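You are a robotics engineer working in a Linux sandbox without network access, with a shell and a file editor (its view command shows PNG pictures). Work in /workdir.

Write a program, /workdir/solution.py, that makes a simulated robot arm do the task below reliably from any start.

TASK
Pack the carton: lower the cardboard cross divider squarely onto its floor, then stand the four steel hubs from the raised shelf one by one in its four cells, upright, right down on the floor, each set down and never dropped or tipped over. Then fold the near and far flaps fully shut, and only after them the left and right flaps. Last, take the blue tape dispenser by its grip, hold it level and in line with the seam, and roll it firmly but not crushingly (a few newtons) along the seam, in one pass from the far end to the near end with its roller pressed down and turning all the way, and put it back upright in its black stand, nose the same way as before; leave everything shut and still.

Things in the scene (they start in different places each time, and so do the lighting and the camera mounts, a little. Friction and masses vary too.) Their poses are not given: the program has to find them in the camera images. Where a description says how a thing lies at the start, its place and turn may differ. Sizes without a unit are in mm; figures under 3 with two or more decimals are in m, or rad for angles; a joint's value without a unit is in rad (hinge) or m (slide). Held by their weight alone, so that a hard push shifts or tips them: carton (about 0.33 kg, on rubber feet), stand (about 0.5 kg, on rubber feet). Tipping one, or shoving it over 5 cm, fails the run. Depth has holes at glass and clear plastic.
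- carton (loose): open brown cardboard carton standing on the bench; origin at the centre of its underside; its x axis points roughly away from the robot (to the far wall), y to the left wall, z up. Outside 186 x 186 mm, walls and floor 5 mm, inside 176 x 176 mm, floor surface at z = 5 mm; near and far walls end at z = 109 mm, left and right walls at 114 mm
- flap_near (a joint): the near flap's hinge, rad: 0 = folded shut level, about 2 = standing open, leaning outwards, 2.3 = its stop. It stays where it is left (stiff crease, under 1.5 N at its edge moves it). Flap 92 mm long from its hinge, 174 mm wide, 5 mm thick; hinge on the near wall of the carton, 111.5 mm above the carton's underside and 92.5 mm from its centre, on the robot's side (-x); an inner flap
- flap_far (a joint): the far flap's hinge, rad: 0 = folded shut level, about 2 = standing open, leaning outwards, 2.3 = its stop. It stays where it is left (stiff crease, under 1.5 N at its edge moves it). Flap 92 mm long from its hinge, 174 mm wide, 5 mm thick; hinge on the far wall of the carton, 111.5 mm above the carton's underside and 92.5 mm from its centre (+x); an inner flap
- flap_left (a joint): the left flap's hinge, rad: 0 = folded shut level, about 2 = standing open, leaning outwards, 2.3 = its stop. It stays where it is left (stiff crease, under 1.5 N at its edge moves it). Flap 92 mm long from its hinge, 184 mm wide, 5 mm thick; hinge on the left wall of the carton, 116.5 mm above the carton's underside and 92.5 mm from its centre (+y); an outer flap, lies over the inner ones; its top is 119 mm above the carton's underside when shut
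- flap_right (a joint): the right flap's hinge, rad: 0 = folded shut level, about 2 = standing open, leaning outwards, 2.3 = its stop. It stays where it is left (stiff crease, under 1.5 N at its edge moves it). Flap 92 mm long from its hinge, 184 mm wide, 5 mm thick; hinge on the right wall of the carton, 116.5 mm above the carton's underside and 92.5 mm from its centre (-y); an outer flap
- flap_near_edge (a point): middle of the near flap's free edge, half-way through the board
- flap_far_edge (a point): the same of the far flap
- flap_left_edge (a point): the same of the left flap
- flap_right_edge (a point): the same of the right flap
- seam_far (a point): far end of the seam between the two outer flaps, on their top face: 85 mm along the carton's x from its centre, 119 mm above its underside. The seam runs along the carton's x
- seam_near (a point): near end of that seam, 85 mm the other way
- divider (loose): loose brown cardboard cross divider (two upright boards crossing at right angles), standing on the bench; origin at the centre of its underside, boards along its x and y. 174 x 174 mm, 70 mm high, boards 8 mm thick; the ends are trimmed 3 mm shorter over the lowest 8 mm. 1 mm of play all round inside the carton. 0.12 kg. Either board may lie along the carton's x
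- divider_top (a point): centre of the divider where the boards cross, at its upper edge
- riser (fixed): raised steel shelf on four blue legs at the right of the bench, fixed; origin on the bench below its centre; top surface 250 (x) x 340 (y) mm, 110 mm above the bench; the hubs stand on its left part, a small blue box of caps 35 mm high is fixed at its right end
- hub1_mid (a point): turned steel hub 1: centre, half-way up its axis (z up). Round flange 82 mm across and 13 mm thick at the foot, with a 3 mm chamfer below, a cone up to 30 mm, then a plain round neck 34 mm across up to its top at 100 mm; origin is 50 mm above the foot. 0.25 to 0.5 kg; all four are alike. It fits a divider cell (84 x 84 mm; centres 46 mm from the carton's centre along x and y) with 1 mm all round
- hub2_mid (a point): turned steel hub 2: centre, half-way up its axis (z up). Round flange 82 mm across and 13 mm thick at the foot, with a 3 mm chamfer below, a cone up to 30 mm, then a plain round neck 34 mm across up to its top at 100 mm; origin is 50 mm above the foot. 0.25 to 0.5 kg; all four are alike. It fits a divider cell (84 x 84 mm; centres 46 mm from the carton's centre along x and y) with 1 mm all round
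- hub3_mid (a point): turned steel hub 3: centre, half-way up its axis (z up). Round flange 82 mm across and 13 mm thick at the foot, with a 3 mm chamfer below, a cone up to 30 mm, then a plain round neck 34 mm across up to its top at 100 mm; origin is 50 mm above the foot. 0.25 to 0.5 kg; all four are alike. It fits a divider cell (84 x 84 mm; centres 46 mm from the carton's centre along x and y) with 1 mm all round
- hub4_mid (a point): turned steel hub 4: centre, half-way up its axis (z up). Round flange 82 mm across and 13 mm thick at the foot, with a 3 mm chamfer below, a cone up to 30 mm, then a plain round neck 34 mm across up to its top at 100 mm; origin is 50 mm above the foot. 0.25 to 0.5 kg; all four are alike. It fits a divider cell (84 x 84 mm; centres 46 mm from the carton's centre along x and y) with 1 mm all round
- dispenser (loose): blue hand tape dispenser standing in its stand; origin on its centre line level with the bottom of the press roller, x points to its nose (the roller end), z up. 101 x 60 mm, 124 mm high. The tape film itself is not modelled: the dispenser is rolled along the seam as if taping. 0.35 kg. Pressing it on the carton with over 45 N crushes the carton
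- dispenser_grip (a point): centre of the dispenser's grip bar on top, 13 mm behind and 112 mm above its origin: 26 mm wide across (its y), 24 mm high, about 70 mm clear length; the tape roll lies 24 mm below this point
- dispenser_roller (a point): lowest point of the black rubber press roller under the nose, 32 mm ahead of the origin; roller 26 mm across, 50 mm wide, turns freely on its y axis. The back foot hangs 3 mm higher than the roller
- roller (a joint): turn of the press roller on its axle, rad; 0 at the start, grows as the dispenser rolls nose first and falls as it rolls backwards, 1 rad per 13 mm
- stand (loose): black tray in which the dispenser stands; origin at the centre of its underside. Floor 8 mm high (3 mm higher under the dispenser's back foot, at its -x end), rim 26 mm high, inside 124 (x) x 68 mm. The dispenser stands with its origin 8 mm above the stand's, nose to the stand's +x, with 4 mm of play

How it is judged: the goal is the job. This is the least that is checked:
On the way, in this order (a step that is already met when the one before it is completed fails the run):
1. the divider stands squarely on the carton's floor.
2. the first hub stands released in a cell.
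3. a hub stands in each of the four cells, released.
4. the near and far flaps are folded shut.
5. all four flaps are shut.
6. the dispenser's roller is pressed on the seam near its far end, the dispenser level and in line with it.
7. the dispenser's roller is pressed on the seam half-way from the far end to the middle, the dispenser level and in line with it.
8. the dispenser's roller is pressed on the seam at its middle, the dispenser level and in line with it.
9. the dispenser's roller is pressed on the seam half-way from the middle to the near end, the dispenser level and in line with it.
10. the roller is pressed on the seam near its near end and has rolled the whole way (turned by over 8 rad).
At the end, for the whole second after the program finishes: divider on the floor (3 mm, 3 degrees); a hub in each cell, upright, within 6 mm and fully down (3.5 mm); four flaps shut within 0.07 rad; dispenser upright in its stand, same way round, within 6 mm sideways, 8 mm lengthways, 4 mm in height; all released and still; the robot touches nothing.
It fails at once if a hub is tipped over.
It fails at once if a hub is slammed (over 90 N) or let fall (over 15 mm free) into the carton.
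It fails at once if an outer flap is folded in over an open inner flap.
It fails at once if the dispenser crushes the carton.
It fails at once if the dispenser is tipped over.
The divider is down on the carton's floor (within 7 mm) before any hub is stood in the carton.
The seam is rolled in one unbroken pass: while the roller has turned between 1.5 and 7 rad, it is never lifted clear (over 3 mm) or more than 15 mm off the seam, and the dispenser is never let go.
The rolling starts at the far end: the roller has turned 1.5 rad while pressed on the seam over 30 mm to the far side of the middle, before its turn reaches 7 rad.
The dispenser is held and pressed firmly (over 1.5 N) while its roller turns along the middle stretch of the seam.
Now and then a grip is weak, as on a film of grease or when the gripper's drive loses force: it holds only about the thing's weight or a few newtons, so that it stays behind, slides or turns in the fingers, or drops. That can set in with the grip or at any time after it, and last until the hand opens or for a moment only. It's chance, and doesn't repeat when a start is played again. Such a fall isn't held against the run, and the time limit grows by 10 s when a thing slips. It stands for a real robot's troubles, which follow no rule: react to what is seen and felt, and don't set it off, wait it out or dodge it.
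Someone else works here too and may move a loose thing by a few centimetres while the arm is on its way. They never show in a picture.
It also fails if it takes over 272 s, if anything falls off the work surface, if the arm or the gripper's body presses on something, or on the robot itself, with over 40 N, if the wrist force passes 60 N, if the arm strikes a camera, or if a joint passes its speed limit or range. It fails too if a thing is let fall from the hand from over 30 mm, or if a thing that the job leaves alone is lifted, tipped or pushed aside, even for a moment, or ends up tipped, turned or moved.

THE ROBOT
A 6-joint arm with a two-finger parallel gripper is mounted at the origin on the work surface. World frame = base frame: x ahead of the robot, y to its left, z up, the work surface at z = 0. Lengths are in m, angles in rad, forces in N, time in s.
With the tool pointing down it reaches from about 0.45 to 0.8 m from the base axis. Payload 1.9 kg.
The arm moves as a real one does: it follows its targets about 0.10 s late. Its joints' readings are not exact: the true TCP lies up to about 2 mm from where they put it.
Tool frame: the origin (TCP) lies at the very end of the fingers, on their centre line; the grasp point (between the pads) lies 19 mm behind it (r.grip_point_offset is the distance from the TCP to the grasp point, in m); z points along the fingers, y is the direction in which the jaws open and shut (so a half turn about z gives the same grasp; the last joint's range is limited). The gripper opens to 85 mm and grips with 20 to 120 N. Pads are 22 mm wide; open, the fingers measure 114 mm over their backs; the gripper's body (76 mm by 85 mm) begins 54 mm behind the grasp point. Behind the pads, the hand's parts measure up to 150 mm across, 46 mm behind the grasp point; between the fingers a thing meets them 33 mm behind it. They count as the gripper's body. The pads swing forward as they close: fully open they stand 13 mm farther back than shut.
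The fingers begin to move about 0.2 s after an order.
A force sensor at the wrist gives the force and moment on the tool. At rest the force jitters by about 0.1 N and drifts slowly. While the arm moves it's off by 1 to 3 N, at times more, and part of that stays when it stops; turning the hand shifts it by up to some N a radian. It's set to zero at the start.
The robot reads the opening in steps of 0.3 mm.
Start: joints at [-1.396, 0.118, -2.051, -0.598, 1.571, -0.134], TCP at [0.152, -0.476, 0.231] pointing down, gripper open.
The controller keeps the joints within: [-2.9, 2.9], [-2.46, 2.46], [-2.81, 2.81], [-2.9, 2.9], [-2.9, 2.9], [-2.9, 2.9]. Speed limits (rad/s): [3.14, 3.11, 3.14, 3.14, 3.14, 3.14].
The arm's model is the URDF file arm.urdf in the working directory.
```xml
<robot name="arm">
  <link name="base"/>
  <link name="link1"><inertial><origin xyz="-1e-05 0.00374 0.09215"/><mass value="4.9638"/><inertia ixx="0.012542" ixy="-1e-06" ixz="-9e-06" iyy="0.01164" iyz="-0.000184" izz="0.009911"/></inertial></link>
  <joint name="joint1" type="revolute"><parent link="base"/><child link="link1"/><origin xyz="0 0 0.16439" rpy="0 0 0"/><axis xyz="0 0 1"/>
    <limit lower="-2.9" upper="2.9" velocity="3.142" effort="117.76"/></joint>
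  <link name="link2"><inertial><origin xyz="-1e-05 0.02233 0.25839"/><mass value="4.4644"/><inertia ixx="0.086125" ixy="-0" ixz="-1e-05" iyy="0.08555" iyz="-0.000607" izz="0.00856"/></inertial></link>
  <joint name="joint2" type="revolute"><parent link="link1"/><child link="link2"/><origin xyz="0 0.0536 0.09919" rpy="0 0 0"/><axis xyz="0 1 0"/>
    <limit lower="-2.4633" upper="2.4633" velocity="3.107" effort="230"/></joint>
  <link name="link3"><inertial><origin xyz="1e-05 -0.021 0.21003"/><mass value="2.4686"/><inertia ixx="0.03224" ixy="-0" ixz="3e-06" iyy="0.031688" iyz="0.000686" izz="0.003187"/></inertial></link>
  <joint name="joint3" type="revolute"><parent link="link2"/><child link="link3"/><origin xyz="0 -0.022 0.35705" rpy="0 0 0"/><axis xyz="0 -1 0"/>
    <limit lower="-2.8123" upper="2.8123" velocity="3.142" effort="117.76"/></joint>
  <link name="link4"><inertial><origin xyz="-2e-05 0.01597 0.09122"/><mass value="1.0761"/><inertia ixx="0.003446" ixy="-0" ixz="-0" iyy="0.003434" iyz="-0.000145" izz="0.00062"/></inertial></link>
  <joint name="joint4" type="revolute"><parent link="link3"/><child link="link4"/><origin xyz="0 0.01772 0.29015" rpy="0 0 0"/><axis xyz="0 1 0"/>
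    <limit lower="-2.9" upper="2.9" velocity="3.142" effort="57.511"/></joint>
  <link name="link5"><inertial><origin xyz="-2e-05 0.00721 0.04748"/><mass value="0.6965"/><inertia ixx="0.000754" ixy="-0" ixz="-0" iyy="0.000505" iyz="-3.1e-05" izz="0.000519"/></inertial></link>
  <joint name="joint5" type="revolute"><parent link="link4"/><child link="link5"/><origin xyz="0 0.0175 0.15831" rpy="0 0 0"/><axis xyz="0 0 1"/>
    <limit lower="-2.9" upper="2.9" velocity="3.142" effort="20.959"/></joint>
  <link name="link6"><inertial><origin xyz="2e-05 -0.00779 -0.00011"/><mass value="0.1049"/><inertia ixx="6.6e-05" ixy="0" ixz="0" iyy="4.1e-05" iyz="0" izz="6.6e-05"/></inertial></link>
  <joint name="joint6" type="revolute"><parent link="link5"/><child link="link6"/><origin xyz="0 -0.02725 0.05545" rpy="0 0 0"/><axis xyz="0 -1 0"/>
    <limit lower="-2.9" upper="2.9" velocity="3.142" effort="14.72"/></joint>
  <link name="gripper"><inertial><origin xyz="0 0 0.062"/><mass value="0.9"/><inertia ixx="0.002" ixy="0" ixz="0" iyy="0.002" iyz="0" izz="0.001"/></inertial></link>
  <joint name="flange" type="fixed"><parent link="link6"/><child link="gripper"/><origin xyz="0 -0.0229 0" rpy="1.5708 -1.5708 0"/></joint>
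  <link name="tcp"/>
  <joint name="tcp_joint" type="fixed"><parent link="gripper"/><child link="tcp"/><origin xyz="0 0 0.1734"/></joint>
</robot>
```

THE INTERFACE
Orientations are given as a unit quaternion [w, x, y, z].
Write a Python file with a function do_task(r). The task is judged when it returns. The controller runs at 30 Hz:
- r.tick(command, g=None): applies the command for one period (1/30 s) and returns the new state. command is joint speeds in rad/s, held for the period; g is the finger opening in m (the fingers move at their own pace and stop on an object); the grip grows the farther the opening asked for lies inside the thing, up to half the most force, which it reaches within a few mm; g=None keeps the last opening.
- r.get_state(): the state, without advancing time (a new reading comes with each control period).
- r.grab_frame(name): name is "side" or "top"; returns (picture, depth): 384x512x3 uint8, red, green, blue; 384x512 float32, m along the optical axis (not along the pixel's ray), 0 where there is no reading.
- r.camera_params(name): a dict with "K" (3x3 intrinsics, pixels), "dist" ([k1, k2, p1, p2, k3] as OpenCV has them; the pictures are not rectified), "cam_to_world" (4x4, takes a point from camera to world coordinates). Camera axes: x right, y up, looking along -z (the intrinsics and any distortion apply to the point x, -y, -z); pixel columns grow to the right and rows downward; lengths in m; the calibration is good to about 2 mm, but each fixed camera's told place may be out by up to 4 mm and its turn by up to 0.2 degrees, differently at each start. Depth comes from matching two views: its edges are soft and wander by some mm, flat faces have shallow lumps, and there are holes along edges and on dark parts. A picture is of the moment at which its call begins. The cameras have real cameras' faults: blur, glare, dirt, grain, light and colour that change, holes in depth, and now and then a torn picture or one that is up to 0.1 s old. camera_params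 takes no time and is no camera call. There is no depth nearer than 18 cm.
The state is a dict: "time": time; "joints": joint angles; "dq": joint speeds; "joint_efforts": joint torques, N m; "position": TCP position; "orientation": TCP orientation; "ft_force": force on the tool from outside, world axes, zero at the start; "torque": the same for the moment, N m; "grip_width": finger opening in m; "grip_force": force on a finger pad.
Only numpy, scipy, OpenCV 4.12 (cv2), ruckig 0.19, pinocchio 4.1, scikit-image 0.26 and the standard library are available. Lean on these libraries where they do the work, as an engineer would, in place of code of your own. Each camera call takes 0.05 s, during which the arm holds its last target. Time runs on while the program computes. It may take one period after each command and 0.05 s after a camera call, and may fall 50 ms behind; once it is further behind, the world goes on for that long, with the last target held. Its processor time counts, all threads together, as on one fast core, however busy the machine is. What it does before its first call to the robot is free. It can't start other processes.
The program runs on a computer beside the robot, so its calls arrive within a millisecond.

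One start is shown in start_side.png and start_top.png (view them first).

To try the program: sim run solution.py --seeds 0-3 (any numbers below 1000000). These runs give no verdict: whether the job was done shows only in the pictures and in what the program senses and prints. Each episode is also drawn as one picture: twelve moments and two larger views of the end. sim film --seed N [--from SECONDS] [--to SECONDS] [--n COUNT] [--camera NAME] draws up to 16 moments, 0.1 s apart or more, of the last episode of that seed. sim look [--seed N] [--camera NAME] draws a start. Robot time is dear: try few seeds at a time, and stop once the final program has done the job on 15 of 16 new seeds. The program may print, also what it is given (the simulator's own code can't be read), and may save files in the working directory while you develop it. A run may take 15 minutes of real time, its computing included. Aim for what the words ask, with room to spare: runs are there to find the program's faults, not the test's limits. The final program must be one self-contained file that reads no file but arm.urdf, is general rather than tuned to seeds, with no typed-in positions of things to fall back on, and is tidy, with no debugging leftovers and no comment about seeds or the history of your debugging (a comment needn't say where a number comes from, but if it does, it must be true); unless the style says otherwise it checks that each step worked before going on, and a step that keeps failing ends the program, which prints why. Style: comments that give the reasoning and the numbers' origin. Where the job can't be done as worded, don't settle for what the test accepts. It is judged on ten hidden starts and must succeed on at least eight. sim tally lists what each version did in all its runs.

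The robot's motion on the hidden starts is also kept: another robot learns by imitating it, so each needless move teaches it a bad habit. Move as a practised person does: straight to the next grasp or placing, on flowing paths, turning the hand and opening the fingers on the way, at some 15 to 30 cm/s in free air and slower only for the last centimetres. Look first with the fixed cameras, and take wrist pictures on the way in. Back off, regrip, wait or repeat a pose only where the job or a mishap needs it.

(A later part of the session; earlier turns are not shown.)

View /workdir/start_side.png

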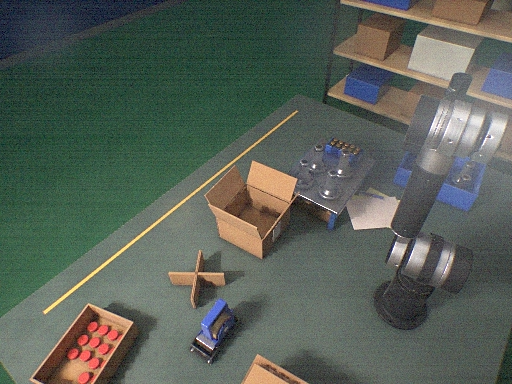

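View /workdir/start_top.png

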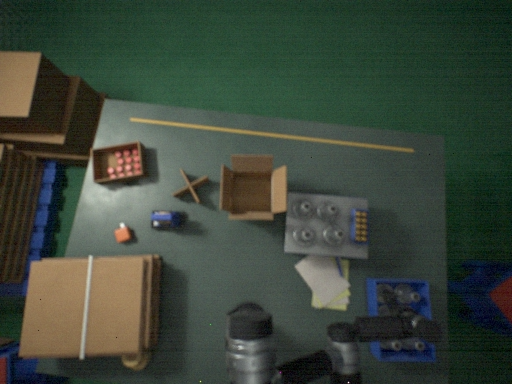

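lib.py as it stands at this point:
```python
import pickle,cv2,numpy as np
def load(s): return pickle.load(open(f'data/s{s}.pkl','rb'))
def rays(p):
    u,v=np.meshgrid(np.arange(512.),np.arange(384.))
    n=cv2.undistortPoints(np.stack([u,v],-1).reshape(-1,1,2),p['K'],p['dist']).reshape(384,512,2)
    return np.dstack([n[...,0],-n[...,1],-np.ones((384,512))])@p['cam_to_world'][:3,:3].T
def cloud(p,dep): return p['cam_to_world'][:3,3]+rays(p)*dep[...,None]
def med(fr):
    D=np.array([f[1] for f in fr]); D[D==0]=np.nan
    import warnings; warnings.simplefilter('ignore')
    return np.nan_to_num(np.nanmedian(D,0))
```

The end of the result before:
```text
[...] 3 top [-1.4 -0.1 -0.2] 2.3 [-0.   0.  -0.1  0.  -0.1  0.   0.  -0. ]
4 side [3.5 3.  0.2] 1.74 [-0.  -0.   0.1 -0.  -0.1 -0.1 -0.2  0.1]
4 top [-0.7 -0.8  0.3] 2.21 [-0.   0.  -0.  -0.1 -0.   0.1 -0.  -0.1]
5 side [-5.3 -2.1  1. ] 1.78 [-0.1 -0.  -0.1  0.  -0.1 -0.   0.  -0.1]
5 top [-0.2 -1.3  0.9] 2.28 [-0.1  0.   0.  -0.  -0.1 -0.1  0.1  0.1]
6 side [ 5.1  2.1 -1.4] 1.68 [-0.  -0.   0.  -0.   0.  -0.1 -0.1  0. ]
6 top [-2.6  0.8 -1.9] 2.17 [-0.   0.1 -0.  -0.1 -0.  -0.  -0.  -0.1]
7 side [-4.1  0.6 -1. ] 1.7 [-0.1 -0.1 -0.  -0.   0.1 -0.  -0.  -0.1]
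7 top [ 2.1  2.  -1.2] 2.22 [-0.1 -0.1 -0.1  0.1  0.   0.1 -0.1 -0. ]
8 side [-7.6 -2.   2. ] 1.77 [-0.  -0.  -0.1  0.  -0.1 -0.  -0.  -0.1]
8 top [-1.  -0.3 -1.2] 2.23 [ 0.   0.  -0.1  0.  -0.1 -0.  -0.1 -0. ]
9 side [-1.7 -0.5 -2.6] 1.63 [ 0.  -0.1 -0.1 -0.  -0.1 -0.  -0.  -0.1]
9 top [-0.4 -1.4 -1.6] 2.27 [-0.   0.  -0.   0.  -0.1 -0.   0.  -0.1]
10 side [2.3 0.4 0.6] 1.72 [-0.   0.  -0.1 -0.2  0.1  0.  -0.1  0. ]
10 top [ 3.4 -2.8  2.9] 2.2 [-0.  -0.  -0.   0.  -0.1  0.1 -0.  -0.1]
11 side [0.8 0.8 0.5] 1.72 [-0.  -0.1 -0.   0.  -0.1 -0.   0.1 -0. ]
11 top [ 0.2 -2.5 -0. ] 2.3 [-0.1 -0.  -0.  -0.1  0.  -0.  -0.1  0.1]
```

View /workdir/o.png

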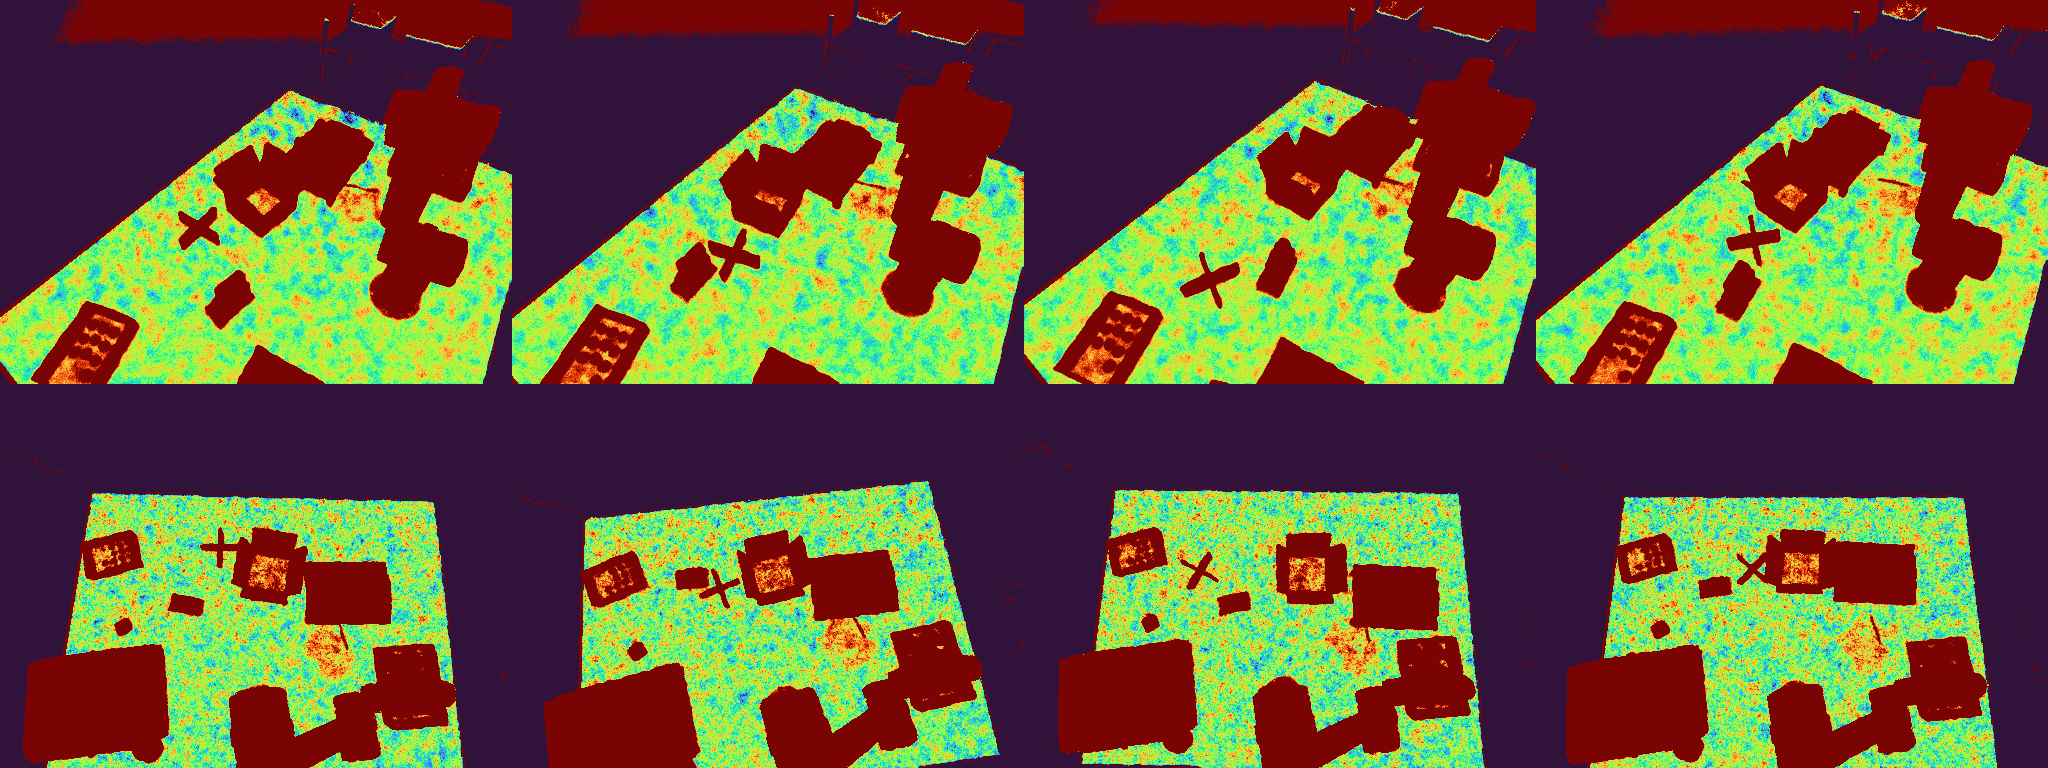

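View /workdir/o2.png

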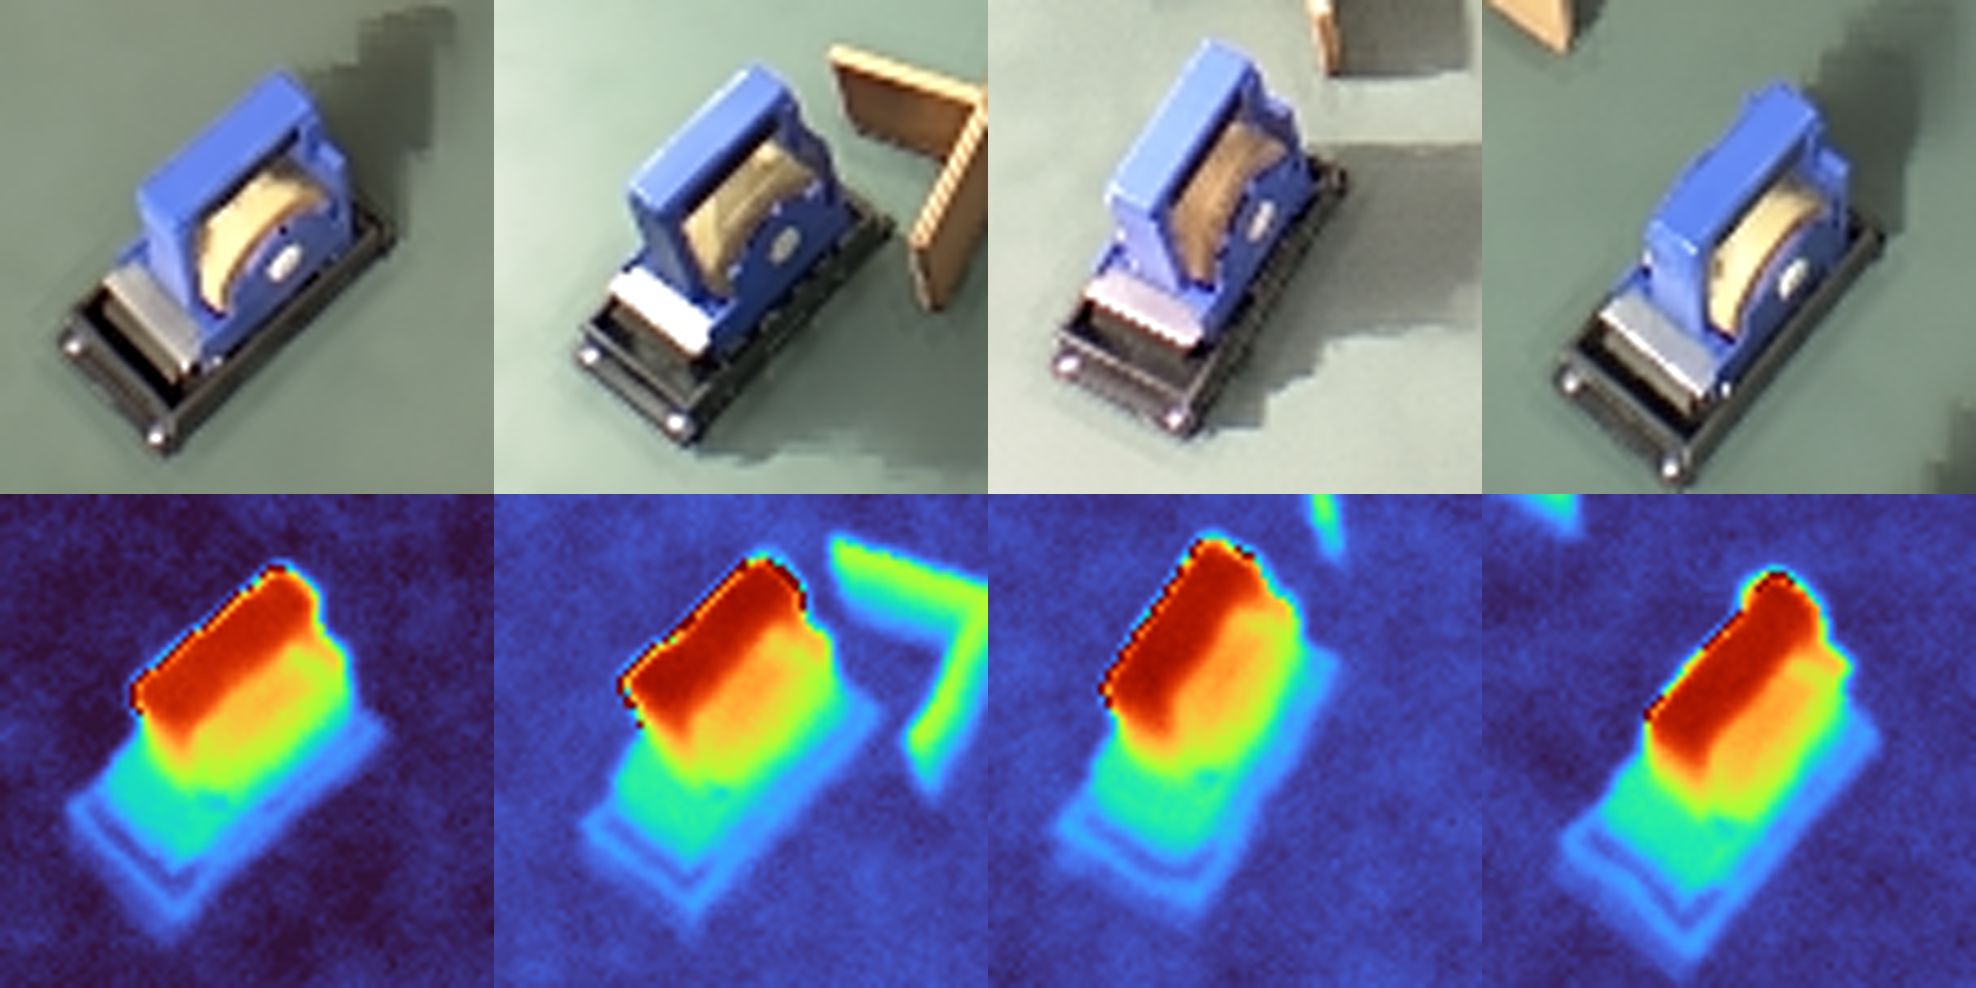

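```bash
cd /workdir; cat > vis.py <<'E'
import numpy as np, cv2, warnings
from scipy.spatial.transform import Rotation
cv2.setNumThreads(1)
MM=1e-3
def rot_z(a):
    c,s=np.cos(a),np.sin(a); return np.array([[c,-s,0],[s,c,0],[0,0,1.]])
def box(x0,x1,y0,y1,z0,z1,frame=np.eye(3),origin=(0,0,0)):
    return ('box',frame,np.array(origin,float),np.array([x0,y0,z0])*MM,np.array([x1,y1,z1])*MM)
def disc(r,z0,z1,frame=np.eye(3),origin=(0,0,0)):
    return ('disc',frame,np.array(origin,float),np.array([-r,-r,z0])*MM,np.array([r,r,z1])*MM)
FLAPS={'near':(np.pi,.1115,174),'far':(0,.1115,174),'left':(np.pi/2,.1165,184),'right':(-np.pi/2,.1165,184)}
def carton_shape(*angles):
    sh=[box(-93,93,-93,93,0,5),box(-93,-88,-93,93,0,109),box(88,93,-93,93,0,109),box(-93,93,88,93,0,114),box(-93,93,-93,-88,0,114)]
    for (b,h,w),a in zip(FLAPS.values(),angles):
        c,s=np.cos(a),np.sin(a)
        sh.append(box(-92,0,-w/2,w/2,-2.5,2.5,rot_z(b)@np.array([[c,0,s],[0,1,0],[-s,0,c]]),rot_z(b)@[.0925,0,h]))
    return sh
def divider_shape(): return [box(-87,87,-4,4,0,70),box(-4,4,-87,87,0,70)]
def hub_shape(): return [disc(41,0,13),disc(27,13,19),disc(21,19,25),disc(17,25,100)]
AX=np.array([[1.,0,0],[0,0,-1],[0,1,0]])
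def stand_shape(): return [box(-67,67,-39,39,0,8),box(-67,-62,-39,39,0,26),box(62,67,-39,39,0,26),box(-67,67,34,39,0,26),box(-67,67,-39,-34,0,26)]
def dispenser_shape(): return [box(-56,30,-13,13,100,124),box(-56,-48,-13,13,3,100),box(22,30,-13,13,30,100),disc(38,-27,27,AX,(-.013,0,.05)),box(-56,45,-30,30,3,42)]
def racked_shape(): return stand_shape()+[(k,f,o+[0,0,.008],lo,hi) for k,f,o,lo,hi in dispenser_shape()]

def cast(shape,pose,eye,rays):
    best=np.full(rays.shape[1],np.inf,np.float32)
    turn=rot_z(pose[3])
    for kind,frame,origin,lo,hi in shape:
        R=turn@frame
        o=(R.T@(eye-pose[:3]-turn@origin)); d=R.T.astype(np.float32)@rays
        a=(lo-o).astype(np.float32)[:,None]/d; b=(hi-o).astype(np.float32)[:,None]/d
        t0,t1=np.minimum(a,b),np.maximum(a,b)
        if kind=='disc':
            dd=d[0]**2+d[1]**2; mid=-(float(o[0])*d[0]+float(o[1])*d[1])/dd
            half=np.sqrt((float(hi[0])**2-(float(o[0])*d[1]-float(o[1])*d[0])**2/dd)/dd)
            t0[:2],t1[:2]=mid-half,mid+half
        t0,t1=t0.max(0),t1.min(0)
        best=np.where((t0<t1)&(t0<best),t0,best)
    return best

class Camera:
    def __init__(s,p):
        s.K=p['K']; s.eye=p['cam_to_world'][:3,3].copy(); s.R=p['cam_to_world'][:3,:3]@np.diag([1,-1,-1.])
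        uv=np.dstack(np.meshgrid(np.arange(512.),np.arange(384.)))
        n=cv2.undistortPoints(uv.reshape(-1,1,2),s.K,p['dist']).reshape(384,512,2)
        s.rays=(np.dstack([n,np.ones((384,512))])@s.R.T).astype(np.float32); s.scale=1.
    def level(s,depth):
        P=(s.eye+s.rays[::3,::3]*depth[::3,::3,None]).reshape(-1,3)
        P=P[(abs(P[:,2])<.02)&(P[:,0]>.1)&(P[:,0]<.9)&(abs(P[:,1])<.7)]
        A=np.c_[P[:,:2]-s.eye[:2],np.ones(len(P))]; keep=np.ones(len(P),bool)
        for _ in range(5):
            c=np.linalg.lstsq(A[keep],P[keep,2],rcond=None)[0]; e=P[:,2]-A@c; keep=abs(e)<2.5*e[keep].std()
        fix=Rotation.from_rotvec([-c[1],c[0],0]).as_matrix()
        s.R=fix@s.R; s.rays=s.rays@fix.T.astype(np.float32)
        s.eye[2]-=ZS*c[2]
        s.scale=s.eye[2]/(s.eye[2]-(1-ZS)*c[2])
    def window(s,lo,hi):
        C=np.array(np.meshgrid(*zip(lo,hi))).reshape(3,-1).T
        p=(C-s.eye)@s.R@s.K.T; p=p[:,:2]/p[:,2:]
        (u0,v0),(u1,v1)=np.maximum(p.min(0).astype(int)-2,0),p.max(0).astype(int)+4
        return slice(v0,v1),slice(u0,u1)
ZS=.4
BLUR={'side':1.0,'top':1.0}
def merge(frames):
    D=np.sort(np.array(frames),0); n=(D>0).sum(0); k=len(D)
    lo=np.take_along_axis(D,np.minimum(k-n+(n-1)//2,k-1)[None],0)[0]; hi=np.take_along_axis(D,np.minimum(k-n+n//2,k-1)[None],0)[0]
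    return np.where(n>0,(lo+hi)/2,np.nan).astype(np.float32)
CELL=.004
def search(views,band,inside,around,lo,hi,yaws,count=1):
    """inside/around: fn of local x,y mm"""
    pad=.14
    lo=np.array(lo)-pad; hi=np.array(hi)+pad
    n=np.ceil((hi-lo)/CELL).astype(int); grid=np.zeros(n,np.float32)
    for name,cam,depth in views:
        w=cam.window([*lo,band[0]],[*hi,band[1]])
        z=cam.eye[2]+cam.rays[w][...,2]*depth[w]; m=(z>band[0])&(z<band[1])
        P=cam.eye+cam.rays[w][m]*depth[w][m][:,None]
        ij=np.rint((P[:,:2]-lo)/CELL).astype(int); ij=ij[((ij>=0)&(ij<n)).all(1)]
        np.add.at(grid,(ij[:,0],ij[:,1]),1)
    grid=np.minimum(cv2.GaussianBlur(grid,(0,0),.8)*2,1)
    k=int(pad/CELL); g=np.mgrid[-k:k+1,-k:k+1]*CELL/MM
    S=[]
    for a in yaws:
        x,y=abs(np.cos(a)*g[0]+np.sin(a)*g[1]),abs(-np.sin(a)*g[0]+np.cos(a)*g[1])
        i,o=inside(x,y),around(x,y)
        S.append(cv2.matchTemplate(grid,(i/i.sum()-1.5*o/o.sum()).astype(np.float32),cv2.TM_CCORR))
    S=np.array(S); out=[]
    for _ in range(count):
        a,i,j=np.unravel_index(S.argmax(),S.shape)
        out.append((S[a,i,j],np.array([*(lo+(np.array([i,j])+k)*CELL),0,yaws[a]])))
        S[:,max(i-14,0):i+15,max(j-14,0):j+15]=-9
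    return out
def fit(views,shape,p,free,reach,height,iters=4,dbg=None,fine=1):
    p=np.array(p,float); step=np.array([.002,.002,.002,.002/reach]+[.03]*4)
    T=[]
    for name,cam,depth in views:
        w=cam.window(p[:3]-[reach,reach,0],p[:3]+[reach,reach,height])
        rays=cam.rays[w]; sh=rays.shape[:2]
        if fine>1: rays=cv2.resize(rays,None,fx=fine,fy=fine,interpolation=cv2.INTER_LINEAR)
        T.append((name,cam,depth[w],np.ascontiguousarray(rays.reshape(-1,3).T),rays.shape[:2],sh,p[2]))
    def draw(p,t):
        name,cam,D,rays,fs,sh,z=t
        d=cast(shape(*p[4:]),p,cam.eye,rays); on=np.isfinite(d)
        d=np.minimum(d,np.float32(z-cam.eye[2])/rays[2]).reshape(fs)
        if fine>1: d=cv2.resize(d,sh[::-1],interpolation=cv2.INTER_AREA)
        return cv2.GaussianBlur(d,(0,0),BLUR[name]),cv2.resize(on.reshape(fs).astype(np.float32),sh[::-1],interpolation=cv2.INTER_AREA)
    for it in range(iters):
        A=[];b=[];q=[]
        if it in(0,2): J=[np.stack([(draw(p+np.eye(len(p))[k]*step[k],t)[0]-draw(p-np.eye(len(p))[k]*step[k],t)[0])/2 for k in free],-1) for t in T]
        for t,j in zip(T,J):
            M,on=draw(p,t); e=t[2]-M
            gx,gy=cv2.Sobel(M,cv2.CV_32F,1,0,scale=1/8),cv2.Sobel(M,cv2.CV_32F,0,1,scale=1/8)
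            sig=np.sqrt(.004**2+(EDGE**2)*cv2.blur(gx*gx+gy*gy,(3,3)))
            m=np.isfinite(e)&(cv2.dilate(on,np.ones((5,5)))>0)
            u=(e/sig)[m]; w=1/(1+(u/(3 if it<2 else 2))**2)
            A.append(j[m]*(w/sig[m])[:,None]); b.append(u*w); q.append(np.mean(abs(u[on[m]>.5])<2))
            if dbg is not None and it==iters-1: dbg.append(np.where(m,e,np.nan))
        A=np.vstack(A); b=np.concatenate(b)
        p[free]+=np.linalg.lstsq(A,b,rcond=None)[0]*step[free]
    return p,q
EDGE=.7
mx=np.maximum; mn=np.minimum
T_CARTON=((.04,.1),lambda x,y:abs(mx(x,y)-90)<5,lambda x,y:(abs(abs(mx(x,y)-90)-20)<6))
T_DIV=((.025,.075),lambda x,y:(mn(x,y)<5)&(mx(x,y)<85),lambda x,y:((mn(x,y)>16)&(mx(x,y)<70))|((mn(x,y)<10)&(abs(mx(x,y)-103)<6)))
T_HUB=((.17,.22),lambda x,y:np.hypot(x,y)<18,lambda x,y:abs(np.hypot(x,y)-36)<8)
T_DISP=((.112,.145),lambda x,y:(x<42)&(y<13),lambda x,y:(abs(mx(x-42,y-13)-20)<10))
E
cat > t1.py <<'E'
from lib import load
from vis import *
import vis,time,sys
np.seterr(all='ignore'); np.set_printoptions(suppress=True,precision=1,linewidth=200)
def views(s,n=4):
    d=load(s); V=[]
    for nm in ('side','top'):
        c=Camera(d[nm]); D=merge([f[1] for f in d['frames'][nm][:n]]); c.level(D); V.append((nm,c,D*np.float32(c.scale)))
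    return V
if __name__=='__main__':
  tiles=[]
  for s in range(12):
    V=views(s); lo,hi=(.3,-.6),(.85,.6); t=time.time()
    c=search(V,*T_CARTON,lo,hi,np.radians(np.arange(-44,45,4)),2)
    d=search(V,*T_DIV,lo,hi,np.radians(np.arange(-44,45,4)),2)
    h=search(V,*T_HUB,lo,hi,[0],5)
    e=search(V,*T_DISP,lo,hi,np.radians(np.arange(0,180,8)),2)
    print('seed',s,'t %.2f'%(time.time()-t),[[round(float(a[0]),2) for a in k] for k in (c,d,h,e)])
    row=[]
    def go(nm,shape,p,free,reach,height,fine=1):
        t=time.time(); dbg=[]
        p,q=fit(V,shape,p,free,reach,height,dbg=dbg,fine=fine); t=time.time()-t
        a,b=[fit([v],shape,p,free,reach,height,fine=fine)[0] for v in V]
        sc=np.array([1e3,1e3,1e3,57.3,100,100,100,100])[:len(p)]
        print('  ',nm,p*sc,np.round(np.array(q)*100),'side-top',((a-b)*sc)[[0,1,3]],'t %.2f'%t)
        for r in dbg:
            im=cv2.applyColorMap(np.clip((np.nan_to_num(r)+.02)/.04*255,0,255).astype(np.uint8),cv2.COLORMAP_TURBO); im[np.isnan(r)]=0
            row.append(cv2.resize(im,(250,250),interpolation=cv2.INTER_NEAREST))
    go('carton',carton_shape,[*c[0][1],2,2,2,2],[0,1,3,4,5,6,7],.15,.2)
    go('div',divider_shape,d[0][1],[0,1,3],.095,.07,2)
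    p=e[0][1].copy(); p[:3]+=rot_z(p[3])@[.013,0,0]
    go('disp',racked_shape,p,[0,1,3],.075,.135,2)
    for k in h[:4]: go('hub',hub_shape,k[1]+[0,0,.11,0],[0,1],.045,.1,2)
    tiles.append(np.hstack(row[:8]))
  cv2.imwrite('o.png',np.vstack(tiles[:5]))
E
OMP_NUM_THREADS=1 python3 t1.py
```

View /workdir/o.png

```text
seed 0 t 0.08 [[0.92, 0.32], [0.91, 0.51], [0.94, 0.94, 0.91, 0.9, 0.68], [1.0, 0.72]]
   carton [556.8 -31.4   0.   -8.  209.6 213.2 196.1 201.8] [ 99. 100.] side-top [-1.  -0.   0.2] t 0.04
   div [669.4 190.    0.    1.5] [99. 97.] side-top [-2.6 -1.9  0.6] t 0.01
   disp [407.2 332.1   0.   81.1] [ 95. 100.] side-top [-1.6  0.6 -0.3] t 0.03
   hub [ 412.1 -262.3  110.     0. ] [100. 100.] side-top [-0.3 -1.4  0. ] t 0.01
   hub [ 538.6 -256.7  110.     0. ] [ 75. 100.] side-top [-0.9  0.3  0. ] t 0.01
   hub [ 528.5 -390.8  110.     0. ] [ 97. 100.] side-top [-1.9 -3.   0. ] t 0.01
   hub [ 416.6 -381.3  110.     0. ] [ 85. 100.] side-top [-2.6 -1.2  0. ] t 0.01
seed 1 t 0.08 [[0.85, 0.33], [0.81, 0.55], [0.93, 0.9, 0.9, 0.86, 0.68], [0.99, 0.75]]
   carton [555.3 -18.9   0.    7.6 201.  198.3 193.8 204.2] [95. 98.] side-top [ 1.8 -1.2  0.3] t 0.05
   div [522.6 220.6   0.   15.7] [100. 100.] side-top [ 1.6 -2.5  0.1] t 0.01
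   disp [585.8 349.6   0.   89. ] [96. 99.] side-top [ 1.6 -1.3  0.5] t 0.03
   hub [ 514.8 -241.1  110.     0. ] [ 79. 100.] side-top [ 1.1 -2.4  0. ] t 0.01
   hub [ 399.9 -357.   110.     0. ] [94. 96.] side-top [2.8 0.  0. ] t 0.01
   hub [ 514.9 -340.8  110.     0. ] [ 87. 100.] side-top [ 1.7 -1.   0. ] t 0.01
   hub [ 409.8 -240.3  110.     0. ] [100. 100.] side-top [ 0.5 -1.8  0. ] t 0.01
seed 2 t 0.08 [[0.89, 0.29], [0.87, 0.53], [0.93, 0.92, 0.92, 0.88, 0.7], [0.99, 0.78]]
   carton [530.  -97.2   0.    1.2 205.5 207.6 192.3 209.7] [98. 99.] side-top [-2.1  2.5 -0.1] t 0.04
   div [537.6 390.    0.  -26.9] [100.  99.] side-top [-1.2  1.9 -0.2] t 0.01
   disp [395.2 234.5   0.  101.9] [95. 95.] side-top [-1.9  4.6 -0.8] t 0.03
   hub [ 380.4 -460.7  110.     0. ] [ 81. 100.] side-top [-1.6  1.8  0. ] t 0.01
   hub [ 487.  -349.3  110.     0. ] [ 88. 100.] side-top [-1.   4.5  0. ] t 0.01
   hub [ 487.7 -491.6  110.     0. ] [94. 99.] side-top [-0.2  5.1  0. ] t 0.01
   hub [ 385.7 -363.2  110.     0. ] [100. 100.] side-top [-2.9  3.1  0. ] t 0.01
seed 3 t 0.08 [[0.84, 0.38], [0.87, 0.51], [0.98, 0.95, 0.94, 0.92, 0.67], [0.99, 0.7]]
   carton [570.4 -26.3   0.   -3.4 195.  191.1 207.1 199.4] [99. 99.] side-top [ 0.1 -1.5  0.1] t 0.05
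   div [569.  192.3   0.  -42.1] [100.  95.] side-top [-0.2 -1.6 -0.3] t 0.01
   disp [487.5 368.7   0.   98.4] [93. 99.] side-top [-3.   0.9  1.2] t 0.03
   hub [ 597.9 -248.8  110.     0. ] [ 73. 100.] side-top [0.9 3.6 0. ] t 0.01
   hub [ 483.4 -339.2  110.     0. ] [94. 99.] side-top [ 0.5 -3.8  0. ] t 0.01
   hub [ 588.3 -351.6  110.     0. ] [92. 99.] side-top [ 4.5 -2.8  0. ] t 0.01
   hub [ 491.4 -237.4  110.     0. ] [ 89. 100.] side-top [ 1.  -3.3  0. ] t 0.01
seed 4 t 0.08 [[0.86, 0.33], [0.85, 0.52], [0.91, 0.89, 0.88, 0.85, 0.7], [1.0, 0.74]]
   carton [565.1 106.8   0.   -6.8 201.1 211.1 197.7 210.3] [99. 99.] side-top [-3.   1.5 -0. ] t 0.05
   div [515.6 399.1   0.  -17.7] [100.  99.] side-top [-3.1  0.4  0.8] t 0.01
   disp [375.3 237.2   0.   94.4] [95. 97.] side-top [-2.5  3.6  0.8] t 0.04
   hub [ 393.  -354.4  110.     0. ] [ 99. 100.] side-top [-2.3  2.4  0. ] t 0.01
   hub [ 491.7 -461.3  110.     0. ] [ 81. 100.] side-top [-3.6  2.9  0. ] t 0.01
   hub [ 496.3 -363.3  110.     0. ] [100. 100.] side-top [-4.9  1.8  0. ] t 0.01
   hub [ 384.5 -466.   110.     0. ] [ 88. 100.] side-top [-1.3  2.5  0. ] t 0.01
seed 5 t 0.08 [[0.87, 0.31], [0.9, 0.55], [0.9, 0.9, 0.9, 0.89, 0.7], [0.99, 0.76]]
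   carton [579.1  -8.3   0.   -6.8 204.5 197.9 195.6 205.8] [97. 99.] side-top [ 1.8 -0.5 -0.1] t 0.04
   div [405.4 413.3   0.   12.1] [100.  99.] side-top [-0.4  0.4  0.5] t 0.01
   disp [583.4 381.7   0.   86.8] [95. 98.] side-top [ 1.5  0.3 -1.6] t 0.03
   hub [ 408.6 -201.3  110.     0. ] [100.  99.] side-top [-0.1 -0.5  0. ] t 0.01
   hub [ 409.9 -330.   110.     0. ] [ 96. 100.] side-top [ 1.6 -1.1  0. ] t 0.01
   hub [ 522.4 -341.   110.     0. ] [ 99. 100.] side-top [ 3.8 -0.1  0. ] t 0.01
   hub [ 525.4 -207.3  110.     0. ] [ 66. 100.] side-top [ 3.6 -2.1  0. ] t 0.01
seed 6 t 0.08 [[0.82, 0.34], [0.93, 0.5], [0.92, 0.92, 0.91, 0.89, 0.67], [0.99, 0.76]]
   carton [558.   83.8   0.   -2.1 194.2 212.1 195.5 196.7] [99. 98.] side-top [-2.   3.2 -0.5] t 0.05
   div [560.7 379.7   0.   -1.2] [99. 99.] side-top [0.2 2.2 0. ] t 0.01
   disp [344.8 356.9   0.   97.5] [97. 96.] side-top [-1.2  3.  -0.1] t 0.04
   hub [ 356.3 -234.6  110.     0. ] [100.  99.] side-top [-0.5  2.1  0. ] t 0.01
   hub [ 358.5 -331.   110.     0. ] [ 74. 100.] side-top [-1.8 -0.1  0. ] t 0.01
   hub [ 461.7 -237.9  110.     0. ] [ 98. 100.] side-top [-2.2  4.   0. ] t 0.01
   hub [ 462.8 -339.4  110.     0. ] [ 84. 100.] side-top [-0.7  4.1  0. ] t 0.01
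seed 7 t 0.08 [[0.88, 0.33], [0.88, 0.49], [0.91, 0.9, 0.9, 0.84, 0.7], [0.94, 0.74]]
   carton [577.6  50.6   0.   -4.3 195.3 207.9 192.9 194.3] [93. 95.] side-top [5.2 2.8 0.1] t 0.05
   div [479.1 317.5   0.   34.7] [99. 85.] side-top [4.9 3.5 0.2] t 0.01
   disp [601.4 257.9   0.   90.7] [94. 75.] side-top [5.  3.1 1.5] t 0.03
   hub [ 423.1 -314.6  110.     0. ] [99. 96.] side-top [5.5 2.3 0. ] t 0.01
   hub [ 525.5 -314.9  110.     0. ] [ 98. 100.] side-top [4.7 0.  0. ] t 0.01
   hub [ 425.  -427.5  110.     0. ] [87. 99.] side-top [6.3 0.3 0. ] t 0.01
   hub [ 525.5 -410.5  110.     0. ] [ 87. 100.] side-top [4.9 2.2 0. ] t 0.01
seed 8 t 0.08 [[0.84, 0.32], [0.9, 0.55], [0.93, 0.93, 0.89, 0.89, 0.66], [0.99, 0.73]]
   carton [594.   14.3   0.    3.7 207.3 190.7 194.  197.1] [96. 99.] side-top [-4.6  0.8  0.4] t 0.05
   div [551.3 334.1   0.   21.7] [100.  98.] side-top [-3.7  0.1 -0.2] t 0.01
   disp [369.5 386.    0.   99.2] [97. 90.] side-top [-4.8  1.8  0.9] t 0.04
   hub [ 497.5 -196.2  110.     0. ] [ 99. 100.] side-top [ 0.1 -0.5  0. ] t 0.01
   hub [ 499.1 -301.2  110.     0. ] [ 90. 100.] side-top [0.4 1.1 0. ] t 0.01
   hub [ 383.2 -191.3  110.     0. ] [100. 100.] side-top [-3.4  0.2  0. ] t 0.01
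   hub [ 392.7 -305.3  110.     0. ] [ 82. 100.] side-top [ 0.  -1.7  0. ] t 0.01
seed 9 t 0.08 [[0.85, 0.39], [0.87, 0.53], [0.94, 0.89, 0.86, 0.85, 0.7], [1.0, 0.73]]
   carton [574.5  12.6   0.    3.5 204.9 211.3 196.6 209.9] [92. 97.] side-top [-1.5 -2.8  0.1] t 0.04
   div [582.8 279.9   0.    0.4] [100. 100.] side-top [ 0.4 -3.7  0.7] t 0.01
   disp [349.7 338.8   0.   88.8] [ 98. 100.] side-top [-0.9 -1.4  0.6] t 0.03
   hub [ 474.6 -265.2  110.     0. ] [100. 100.] side-top [ 0.1 -3.   0. ] t 0.01
   hub [ 373.5 -265.5  110.     0. ] [100.  99.] side-top [-3.2 -3.   0. ] t 0.01
   hub [ 475.7 -385.4  110.     0. ] [ 89. 100.] side-top [-0.8 -3.3  0. ] t 0.01
   hub [ 377.3 -362.5  110.     0. ] [70. 97.] side-top [-1.6 -3.2  0. ] t 0.01
seed 10 t 0.08 [[0.84, 0.31], [0.92, 0.57], [0.92, 0.91, 0.86, 0.84, 0.7], [0.97, 0.78]]
   carton [574.7  -1.4   0.   -5.6 195.5 196.7 200.7 211.8] [98. 91.] side-top [ 1.8  7.4 -0.2] t 0.04
   div [428.3 360.3   0.   39.1] [99. 72.] side-top [-0.9  6.8  0.2] t 0.01
   disp [623.8 253.7   0.  101.2] [96. 87.] side-top [0.4 7.8 1.8] t 0.04
   hub [ 546.4 -350.8  110.     0. ] [ 99. 100.] side-top [0.3 2.4 0. ] t 0.01
   hub [ 553.9 -450.6  110.     0. ] [ 77. 100.] side-top [0.3 3.5 0. ] t 0.01
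   hub [ 443.3 -454.4  110.     0. ] [ 92. 100.] side-top [1.8 4.8 0. ] t 0.01
   hub [ 450.  -343.7  110.     0. ] [100.  99.] side-top [1.8 8.  0. ] t 0.01
seed 11 t 0.08 [[0.86, 0.41], [0.96, 0.57], [0.91, 0.88, 0.85, 0.85, 0.69], [0.97, 0.72]]
   carton [ 538.5 -100.4    0.    -7.6  197.9  207.9  191.6  187.3] [96. 97.] side-top [ 6.5 -1.1 -0. ] t 0.04
   div [361.5 236.5   0.   -1. ] [100.  86.] side-top [ 5.6 -0.5 -0.4] t 0.01
   disp [590.8 253.1   0.   96.6] [96. 90.] side-top [ 5.2  2.  -1.2] t 0.03
   hub [ 517.4 -320.   110.     0. ] [71. 96.] side-top [6.3 0.8 0. ] t 0.01
   hub [ 408.3 -313.3  110.     0. ] [100.  88.] side-top [ 7.6 -0.7  0. ] t 0.01
   hub [ 511.5 -418.   110.     0. ] [85. 89.] side-top [ 8.7 -0.7  0. ] t 0.01
   hub [ 402.2 -417.7  110.     0. ] [84. 94.] side-top [ 7.7 -3.8  0. ] t 0.01
```

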